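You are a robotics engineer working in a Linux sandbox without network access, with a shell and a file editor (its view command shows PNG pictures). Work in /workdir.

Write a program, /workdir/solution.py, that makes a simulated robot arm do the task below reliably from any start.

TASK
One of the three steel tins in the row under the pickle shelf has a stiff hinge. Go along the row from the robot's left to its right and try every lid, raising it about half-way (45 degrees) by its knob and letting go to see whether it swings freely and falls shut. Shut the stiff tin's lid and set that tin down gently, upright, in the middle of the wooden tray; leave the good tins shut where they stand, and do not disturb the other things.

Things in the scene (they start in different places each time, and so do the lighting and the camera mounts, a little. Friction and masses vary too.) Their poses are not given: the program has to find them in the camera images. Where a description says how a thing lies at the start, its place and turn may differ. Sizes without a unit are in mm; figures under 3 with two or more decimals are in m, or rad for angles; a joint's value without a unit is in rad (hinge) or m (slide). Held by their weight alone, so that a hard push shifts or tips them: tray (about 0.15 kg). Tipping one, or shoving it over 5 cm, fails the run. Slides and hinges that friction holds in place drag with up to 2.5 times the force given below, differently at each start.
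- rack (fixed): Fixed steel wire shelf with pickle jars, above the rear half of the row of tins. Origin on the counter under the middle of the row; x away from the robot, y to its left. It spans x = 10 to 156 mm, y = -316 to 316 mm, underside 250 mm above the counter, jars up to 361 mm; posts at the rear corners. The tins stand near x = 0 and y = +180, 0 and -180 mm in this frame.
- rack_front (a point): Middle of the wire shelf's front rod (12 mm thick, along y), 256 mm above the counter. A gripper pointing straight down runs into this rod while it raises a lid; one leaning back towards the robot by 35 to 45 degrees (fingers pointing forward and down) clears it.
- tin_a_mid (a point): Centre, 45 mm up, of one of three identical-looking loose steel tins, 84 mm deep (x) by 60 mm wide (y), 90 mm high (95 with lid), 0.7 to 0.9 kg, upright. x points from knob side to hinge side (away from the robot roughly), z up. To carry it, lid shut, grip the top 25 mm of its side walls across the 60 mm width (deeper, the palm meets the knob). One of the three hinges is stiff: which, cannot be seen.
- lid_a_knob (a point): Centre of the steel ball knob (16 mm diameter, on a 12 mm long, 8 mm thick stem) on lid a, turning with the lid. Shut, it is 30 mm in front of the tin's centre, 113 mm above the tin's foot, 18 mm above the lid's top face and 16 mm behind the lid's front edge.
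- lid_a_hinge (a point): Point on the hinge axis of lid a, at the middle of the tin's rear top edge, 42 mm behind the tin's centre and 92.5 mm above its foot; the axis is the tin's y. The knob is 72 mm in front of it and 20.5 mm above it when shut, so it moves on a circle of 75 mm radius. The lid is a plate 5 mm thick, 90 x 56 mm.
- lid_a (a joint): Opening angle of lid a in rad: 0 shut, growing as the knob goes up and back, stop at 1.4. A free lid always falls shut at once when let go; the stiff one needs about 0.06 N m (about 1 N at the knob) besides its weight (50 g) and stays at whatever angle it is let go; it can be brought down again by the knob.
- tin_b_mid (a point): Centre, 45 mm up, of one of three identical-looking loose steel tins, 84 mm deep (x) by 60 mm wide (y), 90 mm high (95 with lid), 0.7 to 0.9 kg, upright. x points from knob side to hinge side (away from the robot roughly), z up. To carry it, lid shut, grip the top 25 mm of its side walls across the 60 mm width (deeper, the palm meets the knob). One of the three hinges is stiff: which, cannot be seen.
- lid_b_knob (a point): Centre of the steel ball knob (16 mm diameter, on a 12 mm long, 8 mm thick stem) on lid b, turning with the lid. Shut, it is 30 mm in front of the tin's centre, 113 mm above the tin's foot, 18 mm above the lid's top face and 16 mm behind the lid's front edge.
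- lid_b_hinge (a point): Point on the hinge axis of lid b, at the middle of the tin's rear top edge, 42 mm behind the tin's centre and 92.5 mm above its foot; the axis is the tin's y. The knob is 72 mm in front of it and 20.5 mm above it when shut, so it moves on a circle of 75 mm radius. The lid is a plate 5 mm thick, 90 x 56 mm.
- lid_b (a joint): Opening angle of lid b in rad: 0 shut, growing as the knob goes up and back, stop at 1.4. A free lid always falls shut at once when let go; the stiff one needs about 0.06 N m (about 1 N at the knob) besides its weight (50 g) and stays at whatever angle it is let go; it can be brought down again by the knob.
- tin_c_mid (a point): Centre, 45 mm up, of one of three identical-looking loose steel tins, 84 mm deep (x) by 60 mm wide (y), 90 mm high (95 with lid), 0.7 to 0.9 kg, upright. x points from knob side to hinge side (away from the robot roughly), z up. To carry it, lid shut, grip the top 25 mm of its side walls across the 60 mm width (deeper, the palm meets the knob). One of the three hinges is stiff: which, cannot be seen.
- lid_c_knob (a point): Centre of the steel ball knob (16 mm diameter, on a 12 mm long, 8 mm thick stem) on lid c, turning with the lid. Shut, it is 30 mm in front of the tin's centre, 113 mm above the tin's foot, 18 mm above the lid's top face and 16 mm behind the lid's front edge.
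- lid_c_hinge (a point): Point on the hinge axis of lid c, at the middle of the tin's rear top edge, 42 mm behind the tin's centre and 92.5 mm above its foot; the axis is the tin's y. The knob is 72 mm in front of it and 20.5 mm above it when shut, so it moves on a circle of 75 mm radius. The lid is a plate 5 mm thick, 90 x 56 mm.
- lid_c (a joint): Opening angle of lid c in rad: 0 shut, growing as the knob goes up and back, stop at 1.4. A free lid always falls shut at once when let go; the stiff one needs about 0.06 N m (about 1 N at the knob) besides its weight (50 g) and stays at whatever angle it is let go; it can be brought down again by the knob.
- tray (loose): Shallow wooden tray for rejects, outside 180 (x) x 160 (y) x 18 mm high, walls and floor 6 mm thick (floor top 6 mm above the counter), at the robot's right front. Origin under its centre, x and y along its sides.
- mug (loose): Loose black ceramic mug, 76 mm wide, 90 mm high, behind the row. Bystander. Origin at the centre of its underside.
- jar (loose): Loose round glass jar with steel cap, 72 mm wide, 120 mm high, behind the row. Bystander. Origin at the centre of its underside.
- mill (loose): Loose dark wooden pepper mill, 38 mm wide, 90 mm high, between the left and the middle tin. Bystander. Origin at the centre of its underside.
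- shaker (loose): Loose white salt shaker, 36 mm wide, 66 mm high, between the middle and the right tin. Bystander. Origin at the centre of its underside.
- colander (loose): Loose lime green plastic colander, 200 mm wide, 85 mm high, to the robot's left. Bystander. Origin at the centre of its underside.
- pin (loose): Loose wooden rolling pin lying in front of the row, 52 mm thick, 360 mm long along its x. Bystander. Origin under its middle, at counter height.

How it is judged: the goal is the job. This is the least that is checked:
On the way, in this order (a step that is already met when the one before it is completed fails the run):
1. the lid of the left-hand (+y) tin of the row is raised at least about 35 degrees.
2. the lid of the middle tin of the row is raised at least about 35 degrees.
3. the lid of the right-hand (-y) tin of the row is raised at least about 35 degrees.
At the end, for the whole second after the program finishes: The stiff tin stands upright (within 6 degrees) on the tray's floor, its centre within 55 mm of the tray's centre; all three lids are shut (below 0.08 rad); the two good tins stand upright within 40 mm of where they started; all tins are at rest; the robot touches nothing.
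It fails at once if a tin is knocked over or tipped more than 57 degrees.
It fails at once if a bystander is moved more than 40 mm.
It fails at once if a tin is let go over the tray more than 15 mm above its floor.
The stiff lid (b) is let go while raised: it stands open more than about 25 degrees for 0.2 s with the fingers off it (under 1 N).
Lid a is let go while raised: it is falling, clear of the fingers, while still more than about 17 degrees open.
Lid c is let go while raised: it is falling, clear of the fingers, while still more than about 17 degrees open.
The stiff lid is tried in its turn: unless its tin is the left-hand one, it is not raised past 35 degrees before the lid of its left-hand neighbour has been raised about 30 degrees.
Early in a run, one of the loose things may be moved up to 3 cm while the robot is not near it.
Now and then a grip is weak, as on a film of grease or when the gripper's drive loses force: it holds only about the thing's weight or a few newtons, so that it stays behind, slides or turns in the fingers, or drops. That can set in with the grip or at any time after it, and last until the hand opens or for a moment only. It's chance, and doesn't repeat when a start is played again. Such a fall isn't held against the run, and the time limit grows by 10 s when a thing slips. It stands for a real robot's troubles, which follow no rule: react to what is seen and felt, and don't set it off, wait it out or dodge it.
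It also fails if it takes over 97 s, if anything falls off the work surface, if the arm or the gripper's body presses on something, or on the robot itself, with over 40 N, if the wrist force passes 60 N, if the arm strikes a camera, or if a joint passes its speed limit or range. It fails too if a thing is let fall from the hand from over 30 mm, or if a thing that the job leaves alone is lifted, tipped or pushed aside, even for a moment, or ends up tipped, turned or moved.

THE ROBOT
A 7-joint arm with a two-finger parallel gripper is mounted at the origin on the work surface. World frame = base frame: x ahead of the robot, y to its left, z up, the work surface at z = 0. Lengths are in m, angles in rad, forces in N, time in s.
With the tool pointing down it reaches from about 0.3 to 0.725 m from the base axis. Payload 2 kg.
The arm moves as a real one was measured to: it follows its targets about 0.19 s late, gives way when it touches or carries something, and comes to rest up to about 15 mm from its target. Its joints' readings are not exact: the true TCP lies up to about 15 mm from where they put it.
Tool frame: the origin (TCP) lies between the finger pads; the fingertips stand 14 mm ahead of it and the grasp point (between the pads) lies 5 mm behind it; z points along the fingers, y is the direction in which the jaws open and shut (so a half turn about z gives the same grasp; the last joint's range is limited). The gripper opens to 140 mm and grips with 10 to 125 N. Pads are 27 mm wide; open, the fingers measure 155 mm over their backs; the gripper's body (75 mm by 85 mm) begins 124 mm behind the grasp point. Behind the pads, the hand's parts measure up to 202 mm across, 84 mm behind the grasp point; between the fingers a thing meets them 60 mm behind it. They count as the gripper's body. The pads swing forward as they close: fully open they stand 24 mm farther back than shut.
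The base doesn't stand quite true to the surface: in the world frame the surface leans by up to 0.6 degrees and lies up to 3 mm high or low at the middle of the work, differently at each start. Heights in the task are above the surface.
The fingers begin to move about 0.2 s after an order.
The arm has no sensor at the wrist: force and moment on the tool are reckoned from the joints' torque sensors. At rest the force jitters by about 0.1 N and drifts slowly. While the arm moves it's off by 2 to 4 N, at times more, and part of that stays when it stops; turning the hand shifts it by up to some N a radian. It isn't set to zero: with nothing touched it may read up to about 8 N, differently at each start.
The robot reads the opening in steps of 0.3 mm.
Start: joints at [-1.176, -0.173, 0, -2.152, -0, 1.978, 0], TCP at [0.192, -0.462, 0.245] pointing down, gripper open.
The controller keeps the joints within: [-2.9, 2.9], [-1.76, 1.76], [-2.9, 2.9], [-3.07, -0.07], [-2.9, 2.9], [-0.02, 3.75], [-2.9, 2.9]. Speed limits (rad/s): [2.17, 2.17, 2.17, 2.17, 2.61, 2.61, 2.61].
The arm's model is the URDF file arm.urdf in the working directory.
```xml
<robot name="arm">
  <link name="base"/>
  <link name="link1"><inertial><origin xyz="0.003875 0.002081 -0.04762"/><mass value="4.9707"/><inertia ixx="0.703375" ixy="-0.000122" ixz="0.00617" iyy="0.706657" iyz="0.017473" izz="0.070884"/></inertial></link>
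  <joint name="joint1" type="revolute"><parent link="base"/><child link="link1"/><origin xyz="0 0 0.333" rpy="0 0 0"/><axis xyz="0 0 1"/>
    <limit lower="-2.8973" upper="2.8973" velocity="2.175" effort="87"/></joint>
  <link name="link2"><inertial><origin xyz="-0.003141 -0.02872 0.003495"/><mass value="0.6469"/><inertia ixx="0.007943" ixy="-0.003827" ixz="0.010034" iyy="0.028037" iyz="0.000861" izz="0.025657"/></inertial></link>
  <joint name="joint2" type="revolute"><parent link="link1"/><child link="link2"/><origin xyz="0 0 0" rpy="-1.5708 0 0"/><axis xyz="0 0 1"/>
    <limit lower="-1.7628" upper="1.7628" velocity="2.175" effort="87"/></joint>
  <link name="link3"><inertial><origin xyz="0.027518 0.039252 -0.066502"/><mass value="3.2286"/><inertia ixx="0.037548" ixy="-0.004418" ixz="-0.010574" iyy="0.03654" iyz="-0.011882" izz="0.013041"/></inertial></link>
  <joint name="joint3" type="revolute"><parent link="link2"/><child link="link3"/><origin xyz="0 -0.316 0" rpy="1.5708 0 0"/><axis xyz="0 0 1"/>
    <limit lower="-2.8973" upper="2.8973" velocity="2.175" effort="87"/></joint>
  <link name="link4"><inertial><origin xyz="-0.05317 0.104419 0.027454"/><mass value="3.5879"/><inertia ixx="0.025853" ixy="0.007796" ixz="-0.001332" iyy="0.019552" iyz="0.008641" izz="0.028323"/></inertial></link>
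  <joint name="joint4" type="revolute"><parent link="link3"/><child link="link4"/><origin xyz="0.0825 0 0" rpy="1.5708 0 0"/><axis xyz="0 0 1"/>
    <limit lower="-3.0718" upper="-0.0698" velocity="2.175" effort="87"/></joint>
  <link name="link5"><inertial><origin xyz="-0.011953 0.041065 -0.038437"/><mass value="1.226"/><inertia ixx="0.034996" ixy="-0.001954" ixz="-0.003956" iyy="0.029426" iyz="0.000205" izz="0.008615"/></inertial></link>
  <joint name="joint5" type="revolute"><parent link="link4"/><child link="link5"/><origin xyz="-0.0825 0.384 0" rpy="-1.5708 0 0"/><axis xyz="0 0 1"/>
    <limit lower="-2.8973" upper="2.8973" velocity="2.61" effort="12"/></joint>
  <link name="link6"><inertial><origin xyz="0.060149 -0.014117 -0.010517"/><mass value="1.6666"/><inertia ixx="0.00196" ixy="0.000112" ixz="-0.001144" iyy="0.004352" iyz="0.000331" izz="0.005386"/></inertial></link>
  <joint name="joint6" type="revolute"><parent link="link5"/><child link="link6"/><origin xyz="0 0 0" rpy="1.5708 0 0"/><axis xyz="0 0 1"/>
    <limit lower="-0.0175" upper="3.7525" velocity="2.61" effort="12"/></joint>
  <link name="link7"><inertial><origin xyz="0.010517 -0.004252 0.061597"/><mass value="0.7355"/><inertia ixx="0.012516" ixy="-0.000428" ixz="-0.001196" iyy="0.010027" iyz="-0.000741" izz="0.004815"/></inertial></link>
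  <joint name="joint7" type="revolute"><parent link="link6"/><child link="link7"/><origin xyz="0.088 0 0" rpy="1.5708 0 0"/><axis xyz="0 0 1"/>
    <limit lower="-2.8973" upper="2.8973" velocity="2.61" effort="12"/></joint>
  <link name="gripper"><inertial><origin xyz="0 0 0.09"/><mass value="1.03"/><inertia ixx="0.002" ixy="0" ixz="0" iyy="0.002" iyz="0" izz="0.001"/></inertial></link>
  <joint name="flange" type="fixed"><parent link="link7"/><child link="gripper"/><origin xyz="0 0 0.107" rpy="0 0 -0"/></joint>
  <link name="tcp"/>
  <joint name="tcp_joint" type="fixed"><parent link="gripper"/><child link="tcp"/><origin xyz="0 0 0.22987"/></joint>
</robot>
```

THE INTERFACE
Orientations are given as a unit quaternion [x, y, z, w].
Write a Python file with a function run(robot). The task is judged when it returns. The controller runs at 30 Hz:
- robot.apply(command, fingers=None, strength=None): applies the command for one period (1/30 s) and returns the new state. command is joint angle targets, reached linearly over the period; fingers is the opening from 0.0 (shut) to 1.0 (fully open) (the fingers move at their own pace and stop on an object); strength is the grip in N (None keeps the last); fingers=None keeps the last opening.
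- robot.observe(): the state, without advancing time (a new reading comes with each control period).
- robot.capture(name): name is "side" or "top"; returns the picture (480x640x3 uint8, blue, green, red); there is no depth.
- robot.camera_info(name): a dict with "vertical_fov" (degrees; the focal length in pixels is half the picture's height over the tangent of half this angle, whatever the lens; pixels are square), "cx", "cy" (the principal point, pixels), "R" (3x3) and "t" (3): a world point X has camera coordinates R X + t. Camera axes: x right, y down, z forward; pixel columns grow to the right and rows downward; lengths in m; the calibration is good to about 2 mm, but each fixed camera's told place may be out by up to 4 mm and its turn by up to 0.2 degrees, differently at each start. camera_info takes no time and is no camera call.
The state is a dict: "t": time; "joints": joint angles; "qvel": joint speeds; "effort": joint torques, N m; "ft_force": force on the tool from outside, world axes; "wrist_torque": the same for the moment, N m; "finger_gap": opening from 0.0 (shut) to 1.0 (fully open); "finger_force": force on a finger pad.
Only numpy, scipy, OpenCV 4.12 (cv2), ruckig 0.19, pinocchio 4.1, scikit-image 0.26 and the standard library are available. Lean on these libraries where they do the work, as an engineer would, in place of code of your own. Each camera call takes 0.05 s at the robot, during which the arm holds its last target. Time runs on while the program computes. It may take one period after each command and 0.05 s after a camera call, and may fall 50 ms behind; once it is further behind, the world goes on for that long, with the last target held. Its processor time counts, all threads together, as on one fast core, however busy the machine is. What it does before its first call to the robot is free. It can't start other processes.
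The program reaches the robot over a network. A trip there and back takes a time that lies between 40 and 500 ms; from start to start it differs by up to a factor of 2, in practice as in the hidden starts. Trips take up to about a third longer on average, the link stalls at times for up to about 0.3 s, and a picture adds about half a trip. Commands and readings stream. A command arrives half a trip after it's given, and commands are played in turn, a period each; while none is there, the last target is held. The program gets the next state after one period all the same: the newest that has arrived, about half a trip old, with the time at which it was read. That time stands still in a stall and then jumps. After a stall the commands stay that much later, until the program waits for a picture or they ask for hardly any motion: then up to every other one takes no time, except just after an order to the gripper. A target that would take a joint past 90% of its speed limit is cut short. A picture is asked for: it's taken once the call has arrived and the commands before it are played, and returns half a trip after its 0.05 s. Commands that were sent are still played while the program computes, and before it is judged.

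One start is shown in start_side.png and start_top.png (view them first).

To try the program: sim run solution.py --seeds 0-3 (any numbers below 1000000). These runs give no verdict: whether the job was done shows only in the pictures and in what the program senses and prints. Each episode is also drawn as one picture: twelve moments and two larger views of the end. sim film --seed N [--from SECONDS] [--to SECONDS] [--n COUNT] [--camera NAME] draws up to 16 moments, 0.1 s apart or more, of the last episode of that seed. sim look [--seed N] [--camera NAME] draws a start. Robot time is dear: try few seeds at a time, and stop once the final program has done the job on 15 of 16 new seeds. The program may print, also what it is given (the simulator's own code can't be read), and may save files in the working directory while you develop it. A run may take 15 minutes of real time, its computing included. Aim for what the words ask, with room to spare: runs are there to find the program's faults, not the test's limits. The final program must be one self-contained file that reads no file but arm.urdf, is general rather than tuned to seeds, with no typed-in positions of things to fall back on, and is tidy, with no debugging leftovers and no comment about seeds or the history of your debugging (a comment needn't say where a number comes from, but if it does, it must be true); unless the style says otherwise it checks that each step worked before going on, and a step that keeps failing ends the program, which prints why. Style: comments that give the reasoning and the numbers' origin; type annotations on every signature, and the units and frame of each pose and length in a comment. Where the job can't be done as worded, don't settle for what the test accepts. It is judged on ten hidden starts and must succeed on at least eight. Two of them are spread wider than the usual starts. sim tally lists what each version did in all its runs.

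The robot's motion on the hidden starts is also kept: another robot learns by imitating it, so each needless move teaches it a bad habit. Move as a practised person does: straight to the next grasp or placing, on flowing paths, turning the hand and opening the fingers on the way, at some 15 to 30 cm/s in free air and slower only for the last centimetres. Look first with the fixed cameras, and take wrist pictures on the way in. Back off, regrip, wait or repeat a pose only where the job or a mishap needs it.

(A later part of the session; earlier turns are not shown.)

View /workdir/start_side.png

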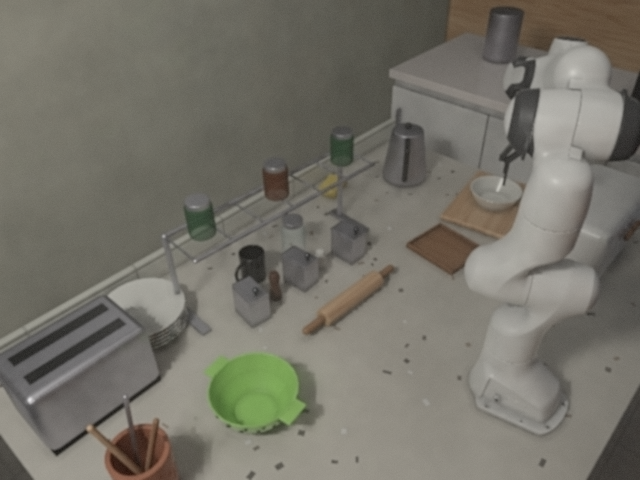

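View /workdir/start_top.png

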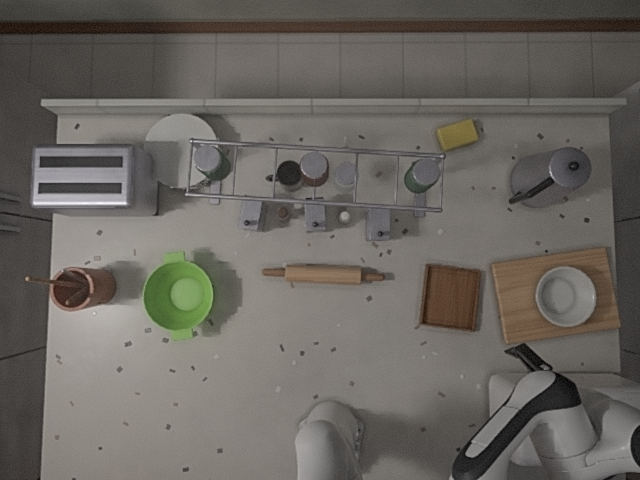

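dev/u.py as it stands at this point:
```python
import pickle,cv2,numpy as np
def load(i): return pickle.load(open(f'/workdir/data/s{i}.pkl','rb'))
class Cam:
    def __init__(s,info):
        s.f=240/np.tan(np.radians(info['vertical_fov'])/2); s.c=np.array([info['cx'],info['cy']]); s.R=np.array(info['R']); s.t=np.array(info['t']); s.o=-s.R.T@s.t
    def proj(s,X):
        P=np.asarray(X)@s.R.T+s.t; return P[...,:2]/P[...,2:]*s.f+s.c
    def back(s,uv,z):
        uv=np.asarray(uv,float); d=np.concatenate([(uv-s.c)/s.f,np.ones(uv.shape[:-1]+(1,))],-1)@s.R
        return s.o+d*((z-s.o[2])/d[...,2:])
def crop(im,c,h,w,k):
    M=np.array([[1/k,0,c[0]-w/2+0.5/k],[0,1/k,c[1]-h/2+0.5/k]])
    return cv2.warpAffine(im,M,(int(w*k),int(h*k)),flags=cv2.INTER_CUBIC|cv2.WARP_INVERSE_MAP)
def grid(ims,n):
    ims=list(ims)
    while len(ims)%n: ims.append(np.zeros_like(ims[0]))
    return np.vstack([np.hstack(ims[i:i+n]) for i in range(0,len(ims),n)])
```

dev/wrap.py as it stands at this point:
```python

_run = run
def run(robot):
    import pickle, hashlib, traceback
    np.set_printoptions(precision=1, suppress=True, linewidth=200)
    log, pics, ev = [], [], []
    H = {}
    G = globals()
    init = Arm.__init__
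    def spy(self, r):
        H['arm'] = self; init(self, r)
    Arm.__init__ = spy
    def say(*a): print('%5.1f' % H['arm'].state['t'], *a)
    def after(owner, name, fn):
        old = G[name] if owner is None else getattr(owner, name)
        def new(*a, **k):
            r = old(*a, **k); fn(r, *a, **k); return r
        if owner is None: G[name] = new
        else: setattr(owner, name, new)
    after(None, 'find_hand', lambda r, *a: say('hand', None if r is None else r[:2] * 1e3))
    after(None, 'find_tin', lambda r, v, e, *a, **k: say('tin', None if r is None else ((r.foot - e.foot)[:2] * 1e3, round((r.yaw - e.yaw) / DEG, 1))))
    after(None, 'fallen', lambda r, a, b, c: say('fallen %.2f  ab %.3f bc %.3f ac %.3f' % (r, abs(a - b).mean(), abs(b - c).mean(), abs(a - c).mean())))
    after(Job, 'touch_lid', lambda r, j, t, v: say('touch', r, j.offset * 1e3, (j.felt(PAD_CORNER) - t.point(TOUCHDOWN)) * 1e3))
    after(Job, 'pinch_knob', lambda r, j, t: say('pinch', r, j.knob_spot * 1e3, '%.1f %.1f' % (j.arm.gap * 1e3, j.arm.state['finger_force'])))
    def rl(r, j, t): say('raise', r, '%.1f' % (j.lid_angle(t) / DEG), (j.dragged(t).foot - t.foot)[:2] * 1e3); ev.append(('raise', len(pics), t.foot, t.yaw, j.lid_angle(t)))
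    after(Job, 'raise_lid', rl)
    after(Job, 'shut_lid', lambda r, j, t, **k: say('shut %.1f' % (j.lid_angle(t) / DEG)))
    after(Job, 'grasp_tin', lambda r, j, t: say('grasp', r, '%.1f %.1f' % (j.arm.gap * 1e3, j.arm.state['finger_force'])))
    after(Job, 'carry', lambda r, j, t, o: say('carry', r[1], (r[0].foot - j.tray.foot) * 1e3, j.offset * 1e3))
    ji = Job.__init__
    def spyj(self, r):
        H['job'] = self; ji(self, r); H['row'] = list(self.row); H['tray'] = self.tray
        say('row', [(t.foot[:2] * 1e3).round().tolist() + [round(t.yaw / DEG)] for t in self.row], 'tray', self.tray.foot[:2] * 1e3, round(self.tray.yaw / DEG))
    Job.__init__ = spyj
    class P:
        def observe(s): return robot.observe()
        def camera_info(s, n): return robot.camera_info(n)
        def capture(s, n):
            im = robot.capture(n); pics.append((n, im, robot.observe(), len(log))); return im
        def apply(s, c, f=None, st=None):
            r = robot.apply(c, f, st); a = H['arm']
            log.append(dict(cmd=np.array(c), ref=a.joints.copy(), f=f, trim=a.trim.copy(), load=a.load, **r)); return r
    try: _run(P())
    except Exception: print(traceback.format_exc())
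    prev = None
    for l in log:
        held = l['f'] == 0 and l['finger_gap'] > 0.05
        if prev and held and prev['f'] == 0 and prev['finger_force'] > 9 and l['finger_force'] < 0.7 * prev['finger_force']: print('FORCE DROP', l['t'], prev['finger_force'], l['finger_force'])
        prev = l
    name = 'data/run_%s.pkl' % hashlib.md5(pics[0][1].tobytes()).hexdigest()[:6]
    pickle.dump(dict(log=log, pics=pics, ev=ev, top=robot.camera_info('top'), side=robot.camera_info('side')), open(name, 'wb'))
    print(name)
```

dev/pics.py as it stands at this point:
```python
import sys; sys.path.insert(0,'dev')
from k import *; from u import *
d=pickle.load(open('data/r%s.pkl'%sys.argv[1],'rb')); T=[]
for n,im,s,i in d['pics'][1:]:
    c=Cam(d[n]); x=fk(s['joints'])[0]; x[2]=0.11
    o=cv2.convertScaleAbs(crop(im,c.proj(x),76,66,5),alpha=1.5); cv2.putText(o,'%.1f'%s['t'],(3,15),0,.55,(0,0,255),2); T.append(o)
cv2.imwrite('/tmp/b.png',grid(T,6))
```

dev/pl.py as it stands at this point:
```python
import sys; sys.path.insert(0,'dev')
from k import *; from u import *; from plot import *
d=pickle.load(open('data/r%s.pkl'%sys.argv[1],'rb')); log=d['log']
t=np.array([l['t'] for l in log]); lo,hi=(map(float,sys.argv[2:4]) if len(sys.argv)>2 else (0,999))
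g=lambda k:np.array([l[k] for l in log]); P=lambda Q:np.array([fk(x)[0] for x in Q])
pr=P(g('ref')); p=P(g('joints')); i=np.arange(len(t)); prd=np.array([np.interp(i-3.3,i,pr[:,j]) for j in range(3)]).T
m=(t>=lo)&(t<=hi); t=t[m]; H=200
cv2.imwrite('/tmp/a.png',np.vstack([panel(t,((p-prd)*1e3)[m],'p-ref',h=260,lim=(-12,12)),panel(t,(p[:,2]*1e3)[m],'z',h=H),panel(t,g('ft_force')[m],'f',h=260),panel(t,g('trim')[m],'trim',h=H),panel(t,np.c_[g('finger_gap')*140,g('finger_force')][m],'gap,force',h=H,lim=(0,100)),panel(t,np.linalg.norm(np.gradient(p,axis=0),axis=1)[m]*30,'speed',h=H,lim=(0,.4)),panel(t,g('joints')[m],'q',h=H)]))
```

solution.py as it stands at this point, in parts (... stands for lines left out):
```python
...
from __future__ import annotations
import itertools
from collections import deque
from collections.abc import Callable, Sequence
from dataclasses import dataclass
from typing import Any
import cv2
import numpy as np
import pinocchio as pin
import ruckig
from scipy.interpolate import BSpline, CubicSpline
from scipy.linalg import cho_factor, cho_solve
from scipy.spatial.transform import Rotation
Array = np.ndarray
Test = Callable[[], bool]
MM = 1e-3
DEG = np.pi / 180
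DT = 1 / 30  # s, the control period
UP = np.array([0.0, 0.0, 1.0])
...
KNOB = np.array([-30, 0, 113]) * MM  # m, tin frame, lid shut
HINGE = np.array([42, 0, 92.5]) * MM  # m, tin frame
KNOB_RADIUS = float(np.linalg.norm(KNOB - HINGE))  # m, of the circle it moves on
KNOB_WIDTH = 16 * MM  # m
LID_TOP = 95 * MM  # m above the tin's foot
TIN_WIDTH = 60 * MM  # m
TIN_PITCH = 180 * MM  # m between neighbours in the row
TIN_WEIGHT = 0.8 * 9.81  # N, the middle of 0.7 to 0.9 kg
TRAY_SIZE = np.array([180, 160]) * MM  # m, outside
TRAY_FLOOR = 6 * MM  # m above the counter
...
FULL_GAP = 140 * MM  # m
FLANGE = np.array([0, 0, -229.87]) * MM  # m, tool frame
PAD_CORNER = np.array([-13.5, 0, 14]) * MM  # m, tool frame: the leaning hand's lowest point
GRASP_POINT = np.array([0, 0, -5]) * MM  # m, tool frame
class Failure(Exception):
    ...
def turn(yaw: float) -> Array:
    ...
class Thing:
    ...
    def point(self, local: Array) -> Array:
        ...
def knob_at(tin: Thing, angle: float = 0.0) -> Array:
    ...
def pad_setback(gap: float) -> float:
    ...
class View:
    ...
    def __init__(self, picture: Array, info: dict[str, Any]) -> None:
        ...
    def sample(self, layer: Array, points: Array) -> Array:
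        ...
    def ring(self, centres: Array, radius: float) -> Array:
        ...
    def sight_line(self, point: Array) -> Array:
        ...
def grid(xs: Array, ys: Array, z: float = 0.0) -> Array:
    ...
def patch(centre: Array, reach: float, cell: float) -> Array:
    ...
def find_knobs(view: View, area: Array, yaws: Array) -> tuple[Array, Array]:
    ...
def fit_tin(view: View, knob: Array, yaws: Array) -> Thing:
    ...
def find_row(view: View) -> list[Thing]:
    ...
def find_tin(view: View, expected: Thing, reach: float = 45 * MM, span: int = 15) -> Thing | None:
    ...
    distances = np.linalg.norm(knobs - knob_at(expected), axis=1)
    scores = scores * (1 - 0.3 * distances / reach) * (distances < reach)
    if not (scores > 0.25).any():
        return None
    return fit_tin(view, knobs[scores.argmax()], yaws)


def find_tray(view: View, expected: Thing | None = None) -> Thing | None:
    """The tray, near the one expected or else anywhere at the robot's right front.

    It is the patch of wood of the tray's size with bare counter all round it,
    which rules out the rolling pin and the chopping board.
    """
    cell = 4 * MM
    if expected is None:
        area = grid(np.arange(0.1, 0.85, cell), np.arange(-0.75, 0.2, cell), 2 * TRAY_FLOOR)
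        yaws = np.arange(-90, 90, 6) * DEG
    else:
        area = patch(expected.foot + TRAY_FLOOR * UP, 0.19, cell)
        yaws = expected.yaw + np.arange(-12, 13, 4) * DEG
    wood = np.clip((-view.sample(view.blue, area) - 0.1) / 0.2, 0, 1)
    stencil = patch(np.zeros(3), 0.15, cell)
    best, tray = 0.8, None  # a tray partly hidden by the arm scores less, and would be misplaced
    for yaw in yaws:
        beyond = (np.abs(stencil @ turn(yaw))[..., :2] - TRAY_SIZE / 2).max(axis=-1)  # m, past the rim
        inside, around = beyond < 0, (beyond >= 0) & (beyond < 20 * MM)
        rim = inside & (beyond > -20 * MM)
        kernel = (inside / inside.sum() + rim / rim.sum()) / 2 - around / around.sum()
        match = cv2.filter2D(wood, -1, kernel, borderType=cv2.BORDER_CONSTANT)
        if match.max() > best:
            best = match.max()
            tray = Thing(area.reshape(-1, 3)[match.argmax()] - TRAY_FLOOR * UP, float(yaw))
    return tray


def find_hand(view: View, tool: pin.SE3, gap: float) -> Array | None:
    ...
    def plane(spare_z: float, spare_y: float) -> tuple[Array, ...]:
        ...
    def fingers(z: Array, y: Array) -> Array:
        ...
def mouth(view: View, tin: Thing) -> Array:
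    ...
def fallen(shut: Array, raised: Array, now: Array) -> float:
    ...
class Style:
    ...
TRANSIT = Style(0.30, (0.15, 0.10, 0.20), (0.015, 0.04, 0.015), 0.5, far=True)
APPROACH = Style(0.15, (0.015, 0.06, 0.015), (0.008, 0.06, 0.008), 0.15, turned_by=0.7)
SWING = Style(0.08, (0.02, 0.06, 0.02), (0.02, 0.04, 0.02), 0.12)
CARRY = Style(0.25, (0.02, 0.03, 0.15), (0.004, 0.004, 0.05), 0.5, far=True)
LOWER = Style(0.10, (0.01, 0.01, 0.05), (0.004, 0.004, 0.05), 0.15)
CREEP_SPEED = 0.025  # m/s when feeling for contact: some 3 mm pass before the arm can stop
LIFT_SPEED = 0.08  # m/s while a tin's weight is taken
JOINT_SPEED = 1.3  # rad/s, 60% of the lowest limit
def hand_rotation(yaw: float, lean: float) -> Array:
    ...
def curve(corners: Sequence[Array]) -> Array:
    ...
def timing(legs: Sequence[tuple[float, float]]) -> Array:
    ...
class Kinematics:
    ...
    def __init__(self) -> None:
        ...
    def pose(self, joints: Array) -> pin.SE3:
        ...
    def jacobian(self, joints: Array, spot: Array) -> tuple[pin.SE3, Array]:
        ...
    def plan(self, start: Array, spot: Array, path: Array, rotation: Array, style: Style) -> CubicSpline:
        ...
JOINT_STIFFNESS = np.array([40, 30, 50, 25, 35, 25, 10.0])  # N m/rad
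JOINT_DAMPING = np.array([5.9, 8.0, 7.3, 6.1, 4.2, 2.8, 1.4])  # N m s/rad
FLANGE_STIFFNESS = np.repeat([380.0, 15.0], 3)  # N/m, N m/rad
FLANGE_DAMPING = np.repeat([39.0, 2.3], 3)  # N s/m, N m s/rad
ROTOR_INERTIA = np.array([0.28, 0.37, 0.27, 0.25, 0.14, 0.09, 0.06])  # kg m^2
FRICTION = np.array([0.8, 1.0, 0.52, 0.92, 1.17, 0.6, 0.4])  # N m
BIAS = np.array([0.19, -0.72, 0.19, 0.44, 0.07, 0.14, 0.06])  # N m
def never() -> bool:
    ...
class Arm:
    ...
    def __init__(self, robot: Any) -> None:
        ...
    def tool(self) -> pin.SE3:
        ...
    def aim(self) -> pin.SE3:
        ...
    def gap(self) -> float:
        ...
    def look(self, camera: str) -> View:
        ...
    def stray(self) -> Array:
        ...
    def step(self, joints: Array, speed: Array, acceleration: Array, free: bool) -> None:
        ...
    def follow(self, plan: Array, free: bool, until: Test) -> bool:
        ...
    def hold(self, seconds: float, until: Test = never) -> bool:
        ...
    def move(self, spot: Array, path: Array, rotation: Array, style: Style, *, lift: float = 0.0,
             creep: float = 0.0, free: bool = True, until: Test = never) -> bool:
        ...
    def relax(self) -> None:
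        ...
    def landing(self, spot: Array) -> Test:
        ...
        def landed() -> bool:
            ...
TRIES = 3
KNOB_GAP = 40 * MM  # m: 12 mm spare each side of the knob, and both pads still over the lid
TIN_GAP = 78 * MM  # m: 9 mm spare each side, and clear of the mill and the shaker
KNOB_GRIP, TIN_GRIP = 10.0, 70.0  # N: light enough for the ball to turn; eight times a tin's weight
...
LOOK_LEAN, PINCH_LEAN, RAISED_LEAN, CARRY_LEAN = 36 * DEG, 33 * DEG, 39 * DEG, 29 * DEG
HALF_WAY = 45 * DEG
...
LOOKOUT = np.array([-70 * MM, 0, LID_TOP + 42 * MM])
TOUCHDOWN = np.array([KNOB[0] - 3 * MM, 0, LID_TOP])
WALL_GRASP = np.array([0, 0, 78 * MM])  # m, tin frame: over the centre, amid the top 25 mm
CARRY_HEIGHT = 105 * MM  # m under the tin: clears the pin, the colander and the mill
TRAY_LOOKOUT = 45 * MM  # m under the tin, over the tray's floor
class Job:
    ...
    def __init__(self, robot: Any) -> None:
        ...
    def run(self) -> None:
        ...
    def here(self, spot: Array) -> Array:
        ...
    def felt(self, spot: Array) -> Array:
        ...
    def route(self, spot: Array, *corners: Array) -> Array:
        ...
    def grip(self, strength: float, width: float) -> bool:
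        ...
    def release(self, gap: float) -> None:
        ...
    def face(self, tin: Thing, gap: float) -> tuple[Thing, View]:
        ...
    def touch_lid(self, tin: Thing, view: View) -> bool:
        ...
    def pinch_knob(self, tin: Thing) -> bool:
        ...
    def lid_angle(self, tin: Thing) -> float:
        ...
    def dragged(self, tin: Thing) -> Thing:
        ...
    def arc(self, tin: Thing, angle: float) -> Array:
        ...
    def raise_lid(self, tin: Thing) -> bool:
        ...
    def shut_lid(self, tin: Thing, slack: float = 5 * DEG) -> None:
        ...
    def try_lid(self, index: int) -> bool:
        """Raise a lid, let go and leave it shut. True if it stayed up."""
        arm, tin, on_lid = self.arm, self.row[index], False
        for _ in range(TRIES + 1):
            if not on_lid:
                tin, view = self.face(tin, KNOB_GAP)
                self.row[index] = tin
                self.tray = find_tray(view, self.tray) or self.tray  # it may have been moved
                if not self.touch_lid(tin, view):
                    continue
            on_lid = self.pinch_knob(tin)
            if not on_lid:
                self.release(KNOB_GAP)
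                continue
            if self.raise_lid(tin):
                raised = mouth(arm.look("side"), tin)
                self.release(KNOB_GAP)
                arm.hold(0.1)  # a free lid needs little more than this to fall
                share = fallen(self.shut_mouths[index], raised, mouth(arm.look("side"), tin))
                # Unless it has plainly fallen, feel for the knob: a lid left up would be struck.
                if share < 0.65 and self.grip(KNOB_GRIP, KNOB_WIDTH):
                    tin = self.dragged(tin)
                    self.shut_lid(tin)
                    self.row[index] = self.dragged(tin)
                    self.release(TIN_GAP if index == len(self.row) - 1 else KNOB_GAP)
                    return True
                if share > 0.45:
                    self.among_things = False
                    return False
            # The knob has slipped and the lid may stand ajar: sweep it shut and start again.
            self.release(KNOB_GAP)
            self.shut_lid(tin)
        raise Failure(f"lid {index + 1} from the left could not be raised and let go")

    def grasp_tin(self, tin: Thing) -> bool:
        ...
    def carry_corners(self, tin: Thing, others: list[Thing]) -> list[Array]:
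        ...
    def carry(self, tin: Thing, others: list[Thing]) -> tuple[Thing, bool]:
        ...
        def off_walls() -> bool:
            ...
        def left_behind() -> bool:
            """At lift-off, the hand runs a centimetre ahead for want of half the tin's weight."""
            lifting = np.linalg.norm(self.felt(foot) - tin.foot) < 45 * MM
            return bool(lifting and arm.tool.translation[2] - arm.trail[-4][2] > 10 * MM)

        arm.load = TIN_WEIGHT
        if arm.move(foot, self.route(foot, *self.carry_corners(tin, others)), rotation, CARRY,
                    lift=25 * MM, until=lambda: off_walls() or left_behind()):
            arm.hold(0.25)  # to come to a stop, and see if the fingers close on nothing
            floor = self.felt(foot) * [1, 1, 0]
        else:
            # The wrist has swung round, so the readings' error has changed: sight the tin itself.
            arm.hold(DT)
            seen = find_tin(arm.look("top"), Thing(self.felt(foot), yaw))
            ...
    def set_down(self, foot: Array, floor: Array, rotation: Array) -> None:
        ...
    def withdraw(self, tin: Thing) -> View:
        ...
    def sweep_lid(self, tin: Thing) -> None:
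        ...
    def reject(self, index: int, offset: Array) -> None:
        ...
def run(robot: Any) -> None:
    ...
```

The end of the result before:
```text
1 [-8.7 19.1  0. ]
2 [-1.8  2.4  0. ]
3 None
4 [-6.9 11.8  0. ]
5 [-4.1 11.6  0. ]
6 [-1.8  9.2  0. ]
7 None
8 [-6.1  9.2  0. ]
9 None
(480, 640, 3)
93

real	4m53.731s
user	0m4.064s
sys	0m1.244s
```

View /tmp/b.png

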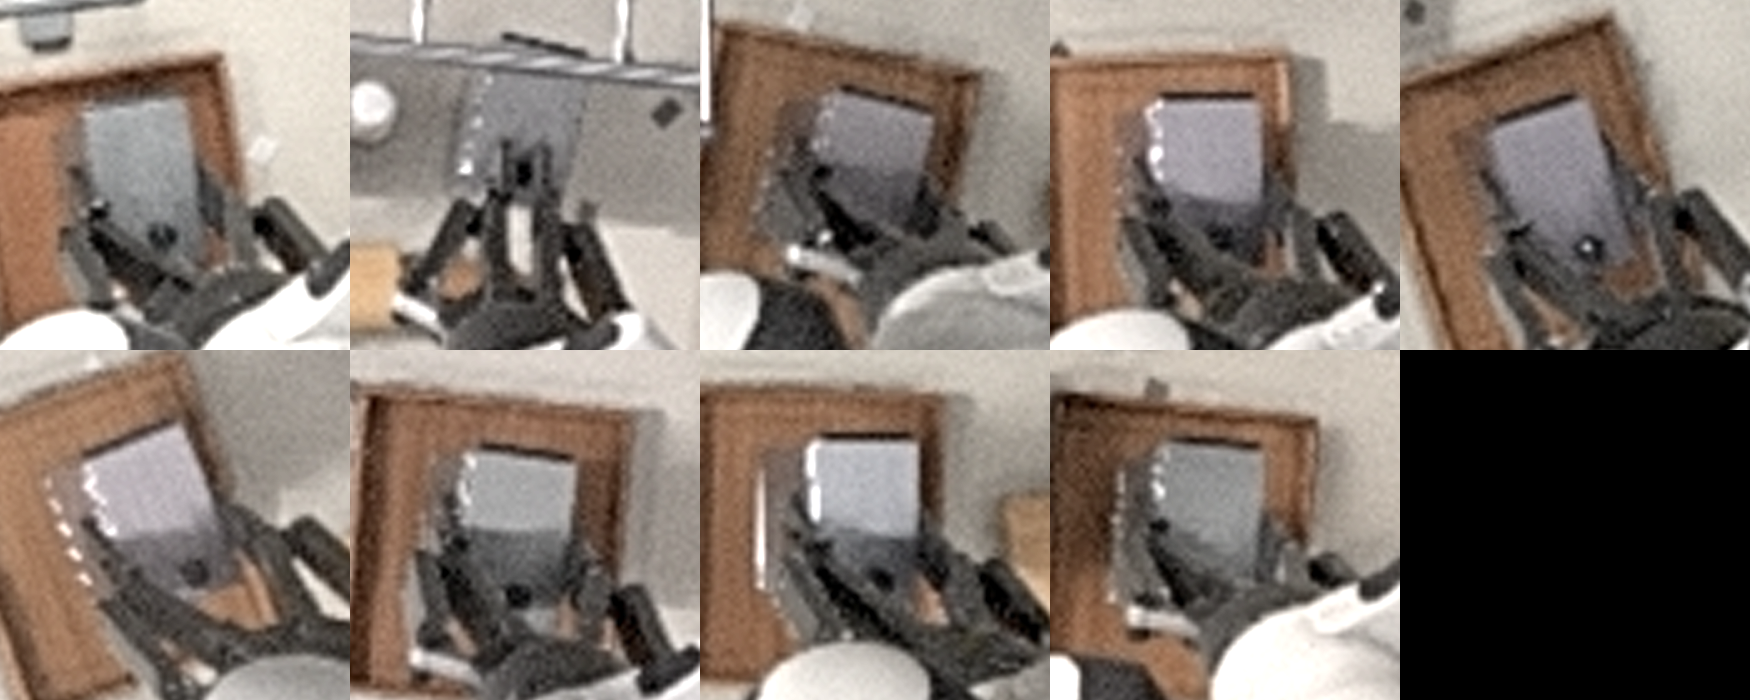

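```bash
cd /workdir; python - <<'E'
s=open('solution.py').read()
def rep(a,b):
    global s
    assert s.count(a)==1,(s.count(a),a); s=s.replace(a,b)
rep('''def find_tray(view''','''def find_carried_tin(view: View, expected: Thing) -> Thing | None:
    """The tin held over the tray, by the rear of its lid against the wood; the hand hides the rest."""
    reach = 35  # mm, searched each way
    rear = grid(np.arange(12 - reach, 60 + reach), np.arange(-42 - reach, 43 + reach)) * MM  # m, tin frame
    steel = np.clip(view.sample(view.blue, expected.point(rear + LID_TOP * UP)), -0.35, 0.0)
    window = rear[reach:-reach, reach:-reach]
    lid = (window[..., 0] < 44 * MM) & (np.abs(window[..., 1]) < TIN_WIDTH / 2)
    match = cv2.matchTemplate(steel, lid.astype(np.float32), cv2.TM_CCOEFF_NORMED)
    if match.max() < 0.6:
        return None
    x, y = (np.array(np.unravel_index(match.argmax(), match.shape)) - reach) * MM
    return Thing(expected.point(np.array([x, y, 0.0])), expected.yaw)


def find_tray(view''')
rep('find_tin(arm.look("top"), Thing(self.felt(foot), yaw))','find_carried_tin(arm.look("top"), Thing(self.felt(foot), yaw))')
rep("if share < 0.65 and","if share < 0.55 and"); rep("if share > 0.45:","if share > 0.35:")
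open('solution.py','w').write(s)
w=open('dev/wrap.py').read()
w=w.replace("    after(None, 'fallen'","    after(None, 'find_carried_tin', lambda r, v, e: say('carried', None if r is None else (r.foot - e.foot)[:2] * 1e3))\n    after(None, 'fallen'")
open('dev/wrap.py','w').write(w)
E
python - <<'E'
import sys; sys.path[:0]=['dev','.']
from u import *; import solution as S
np.set_printoptions(precision=1,suppress=True,linewidth=200)
T=[]
mt=cv2.matchTemplate
def spy(*a): r=mt(*a); spy.m=r.max(); return r
cv2.matchTemplate=spy
for sd in (1,3,4,5,6,7,8,9):
    d=pickle.load(open('data/r%s.pkl'%sd,'rb')); tops=[p for p in d['pics'] if p[0]=='top']; v=S.View(tops[-2][1],d['top']); tr=S.find_tray(S.View(tops[0][1],d['top']))
    r=S.find_carried_tin(v,S.Thing(tr.foot+[0,0,.045],tr.yaw)); print(sd,(r.foot-tr.foot)*1e3,spy.m)
    c=Cam(d['top']); ce=np.round(c.proj(r.foot+[0,0,.095])); o=cv2.convertScaleAbs(crop(tops[-2][1],ce,60,60,6),alpha=1.6)
    cv2.polylines(o,[np.round((c.proj(r.point(np.array([[-46,28,95],[44,28,95],[44,-28,95],[-46,-28,95]])*1e-3))-ce+30)*6).astype(int)],True,(0,0,255)); T.append(o)
cv2.imwrite('/tmp/b.png',grid(T,4))
info=load(0)['top_info']; R=[];T=[]
for sd in range(18,111):
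    im=cv2.imread('data/looks/%d.png'%sd); v=S.View(im,info)
    try: row=S.find_row(v)
    except S.Failure: print(sd,'NO ROW'); continue
    k,s=S.find_knobs(v,S.grid(np.arange(0.3, 0.8, 2.5e-3), np.arange(-0.5, 0.5, 2.5e-3), .113),np.zeros(1)); sc=[s[np.linalg.norm(k-S.knob_at(t),axis=1).argmin()] for t in row]
    tr=S.find_tray(v)
    if tr is None: print(sd,'NO TRAY'); continue
    R.append([sd,*row[1].foot[:2]*1e3,*np.degrees([t.yaw for t in row]),*tr.foot[:2]*1e3,np.degrees(tr.yaw),min(sc)*100])
    c=Cam(info); o=im.copy()
    for t in row: cv2.polylines(o,[c.proj(t.point(np.array([[-46,30,93],[44,30,93],[44,-30,93],[-46,-30,93]])*1e-3)).round().astype(int)],True,(0,0,255))
    cv2.polylines(o,[c.proj(tr.point(np.array([[-90,80,12],[90,80,12],[90,-80,12],[-90,-80,12]])*1e-3)).round().astype(int)],True,(0,255,0))
    o=cv2.resize(o[150:370,190:510],None,fx=.62,fy=.62,interpolation=cv2.INTER_AREA); cv2.putText(o,str(sd),(2,130),0,.5,(0,255,255)); T.append(o)
R=np.array(R); print(len(R)); print(R.min(0),R.max(0),sep='\n')
for c in range(1,10): o=np.argsort(R[:,c]); print(c,R[o[:4]][:,[0,c]].round().tolist(),R[o[-4:]][:,[0,c]].round().tolist())
cv2.imwrite('/tmp/a.png',grid(T,10))
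E
```

View /tmp/b.png

View /tmp/a.png

```text
1 [34.9  2.7 45. ] 0.8868118
3 [27.8 10.5 45. ] 0.88402355
4 [27.2 -0.2 45. ] 0.87858874
5 [-15.   26.7  45. ] 0.90945584
6 [33.9  8.9 45. ] 0.83480245
7 [-3.6  4.4 45. ] 0.86387616
8 [28. 14. 45.] 0.852411
9 [26.4 21.4 45. ] 0.8515489
20 NO TRAY
71 NO TRAY
91
[  18.   483.7  -44.8  -12.9  -14.   -12.4  324.  -386.   -24.    35.8]
[ 110.   642.5  126.4   12.2   10.    12.7  592.  -210.    24.   100. ]
1 [[103.0, 484.0], [60.0, 515.0], [75.0, 528.0], [53.0, 529.0]] [[46.0, 629.0], [98.0, 635.0], [101.0, 641.0], [82.0, 642.0]]
2 [[83.0, -45.0], [60.0, -24.0], [55.0, -20.0], [25.0, -19.0]] [[59.0, 109.0], [19.0, 110.0], [63.0, 124.0], [103.0, 126.0]]
3 [[52.0, -13.0], [89.0, -12.0], [40.0, -12.0], [98.0, -11.0]] [[75.0, 11.0], [56.0, 11.0], [50.0, 12.0], [35.0, 12.0]]
4 [[18.0, -14.0], [52.0, -13.0], [65.0, -12.0], [72.0, -12.0]] [[75.0, 9.0], [43.0, 9.0], [69.0, 9.0], [41.0, 10.0]]
5 [[79.0, -12.0], [65.0, -12.0], [92.0, -10.0], [67.0, -10.0]] [[107.0, 9.0], [53.0, 10.0], [60.0, 12.0], [97.0, 13.0]]
6 [[31.0, 324.0], [67.0, 332.0], [93.0, 332.0], [37.0, 336.0]] [[66.0, 536.0], [76.0, 540.0], [87.0, 548.0], [97.0, 592.0]]
7 [[45.0, -386.0], [29.0, -382.0], [30.0, -382.0], [35.0, -374.0]] [[27.0, -230.0], [21.0, -226.0], [48.0, -222.0], [74.0, -210.0]]
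8 [[87.0, -24.0], [46.0, -18.0], [83.0, -18.0], [25.0, -12.0]] [[74.0, 18.0], [76.0, 18.0], [44.0, 24.0], [107.0, 24.0]]
9 [[79.0, 36.0], [48.0, 66.0], [46.0, 68.0], [21.0, 68.0]] [[107.0, 100.0], [108.0, 100.0], [109.0, 100.0], [110.0, 100.0]]
```

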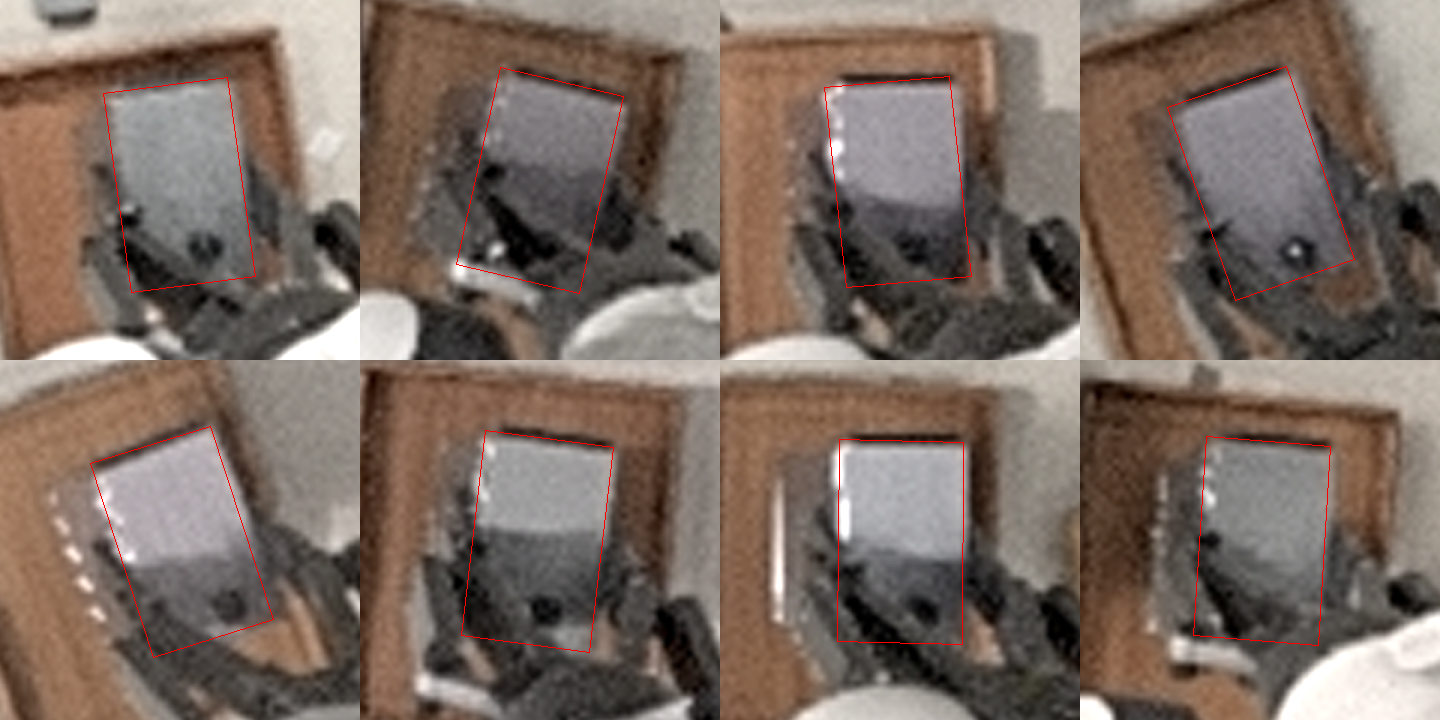

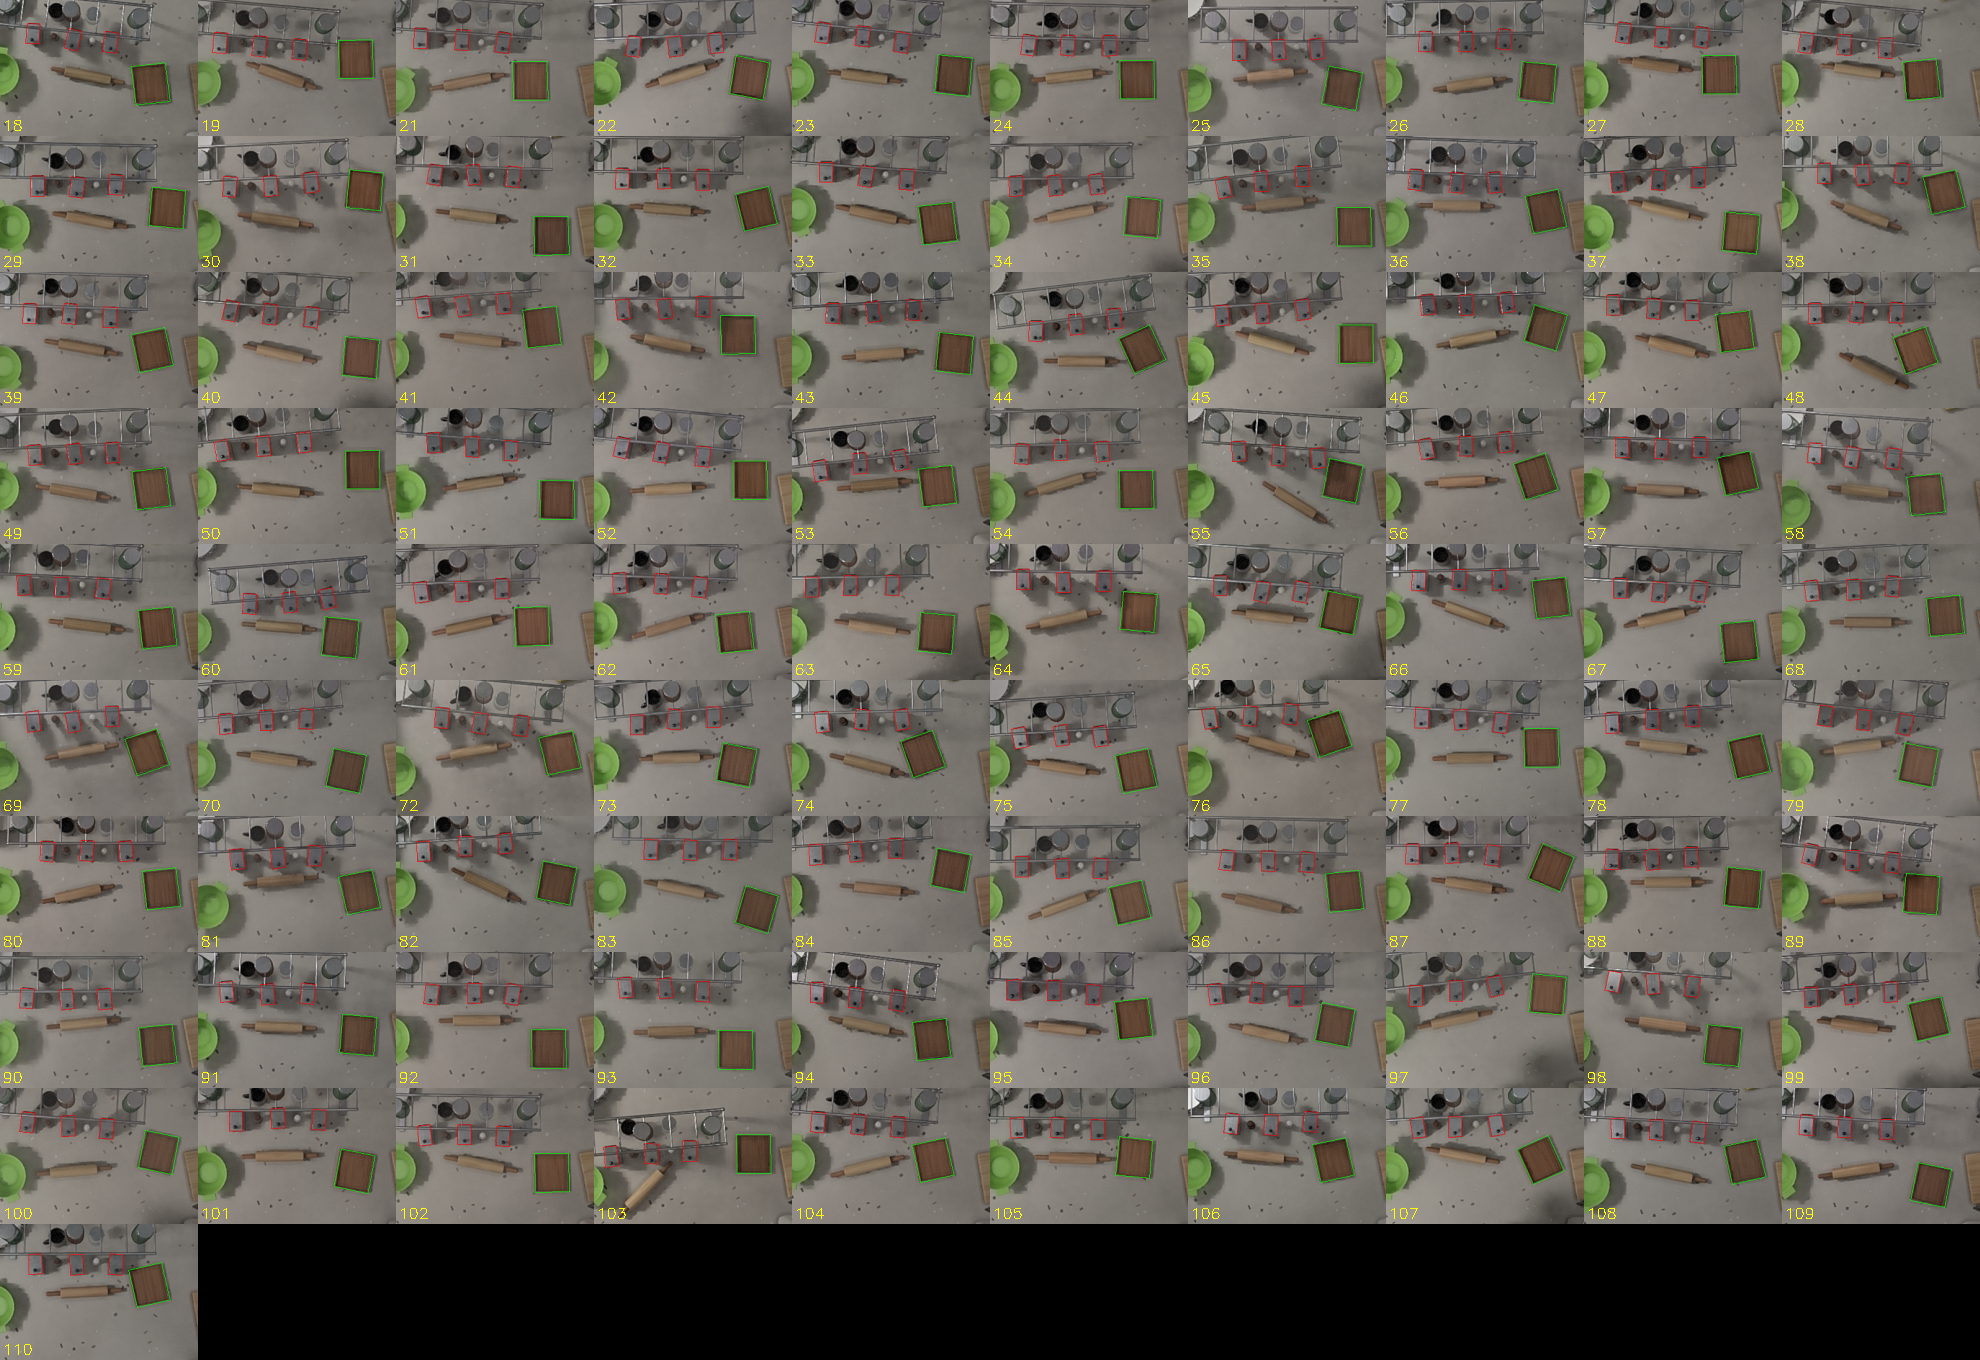

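```bash
cd /workdir; python - <<'E'
import sys; sys.path[:0]=['dev','.']
from u import *; import solution as S
np.set_printoptions(precision=0,suppress=True,linewidth=200)
f2=cv2.filter2D; M=[]
def spy(*a,**k): r=f2(*a,**k); M.append(r.max()); return r
cv2.filter2D=spy
for sd in (1,3,4,5,6,7,8,9):
    d=pickle.load(open('data/r%s.pkl'%sd,'rb')); tops=[p for p in d['pics'] if p[0]=='top']; M.clear(); tr=S.find_tray(S.View(tops[0][1],d['top'])); o=['%.2f'%max(M)]
    for p in tops[1:4]:
        M.clear(); r=S.find_tray(S.View(p[1],d['top']),tr); o.append('%.2f %s'%(max(M),r and (r.foot-tr.foot)[:2]*1e3))
    print(sd,o)
info=load(0)['top_info']; sc=[]
for sd in range(18,111):
    M.clear(); S.find_tray(S.View(cv2.imread('data/looks/%d.png'%sd),info)); sc.append((round(float(max(M)),2),sd))
print(sorted(sc)[:8])
cv2.imwrite('/tmp/a.png',grid([cv2.resize(cv2.imread('data/looks/%d.png'%s)[100:400,130:600],None,fx=2,fy=2,interpolation=cv2.INTER_CUBIC) for s in (20,71,79,103)],2))
E
```

View /tmp/a.png

```text
1 ['0.92', '0.92 [24. -8.]', '0.92 [24. -8.]', '0.78 None']
3 ['0.88', '0.90 [20. -8.]', '0.90 [20. -8.]', '0.90 [20. -8.]']
4 ['0.86', '0.90 [16. -8.]', '0.90 [16. -8.]', '0.89 [16. -8.]']
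5 ['0.92', '0.92 [0. 0.]', '0.91 [-24.  12.]', '0.59 None']
6 ['0.88', '0.89 [20.  0.]', '0.90 [20.  0.]', '0.88 [20.  0.]']
7 ['0.89', '0.90 [-12.  -8.]', '0.90 [-12.  -8.]', '0.74 None']
8 ['0.90', '0.88 [16.  4.]', '0.89 [16.  4.]', '0.89 [16.  4.]']
9 ['0.91', '0.90 [20.  8.]', '0.90 [20.  8.]', '0.62 None']
[(0.71, 71), (0.73, 20), (0.85, 25), (0.85, 45), (0.85, 64), (0.85, 89), (0.85, 100), (0.86, 26)]
```

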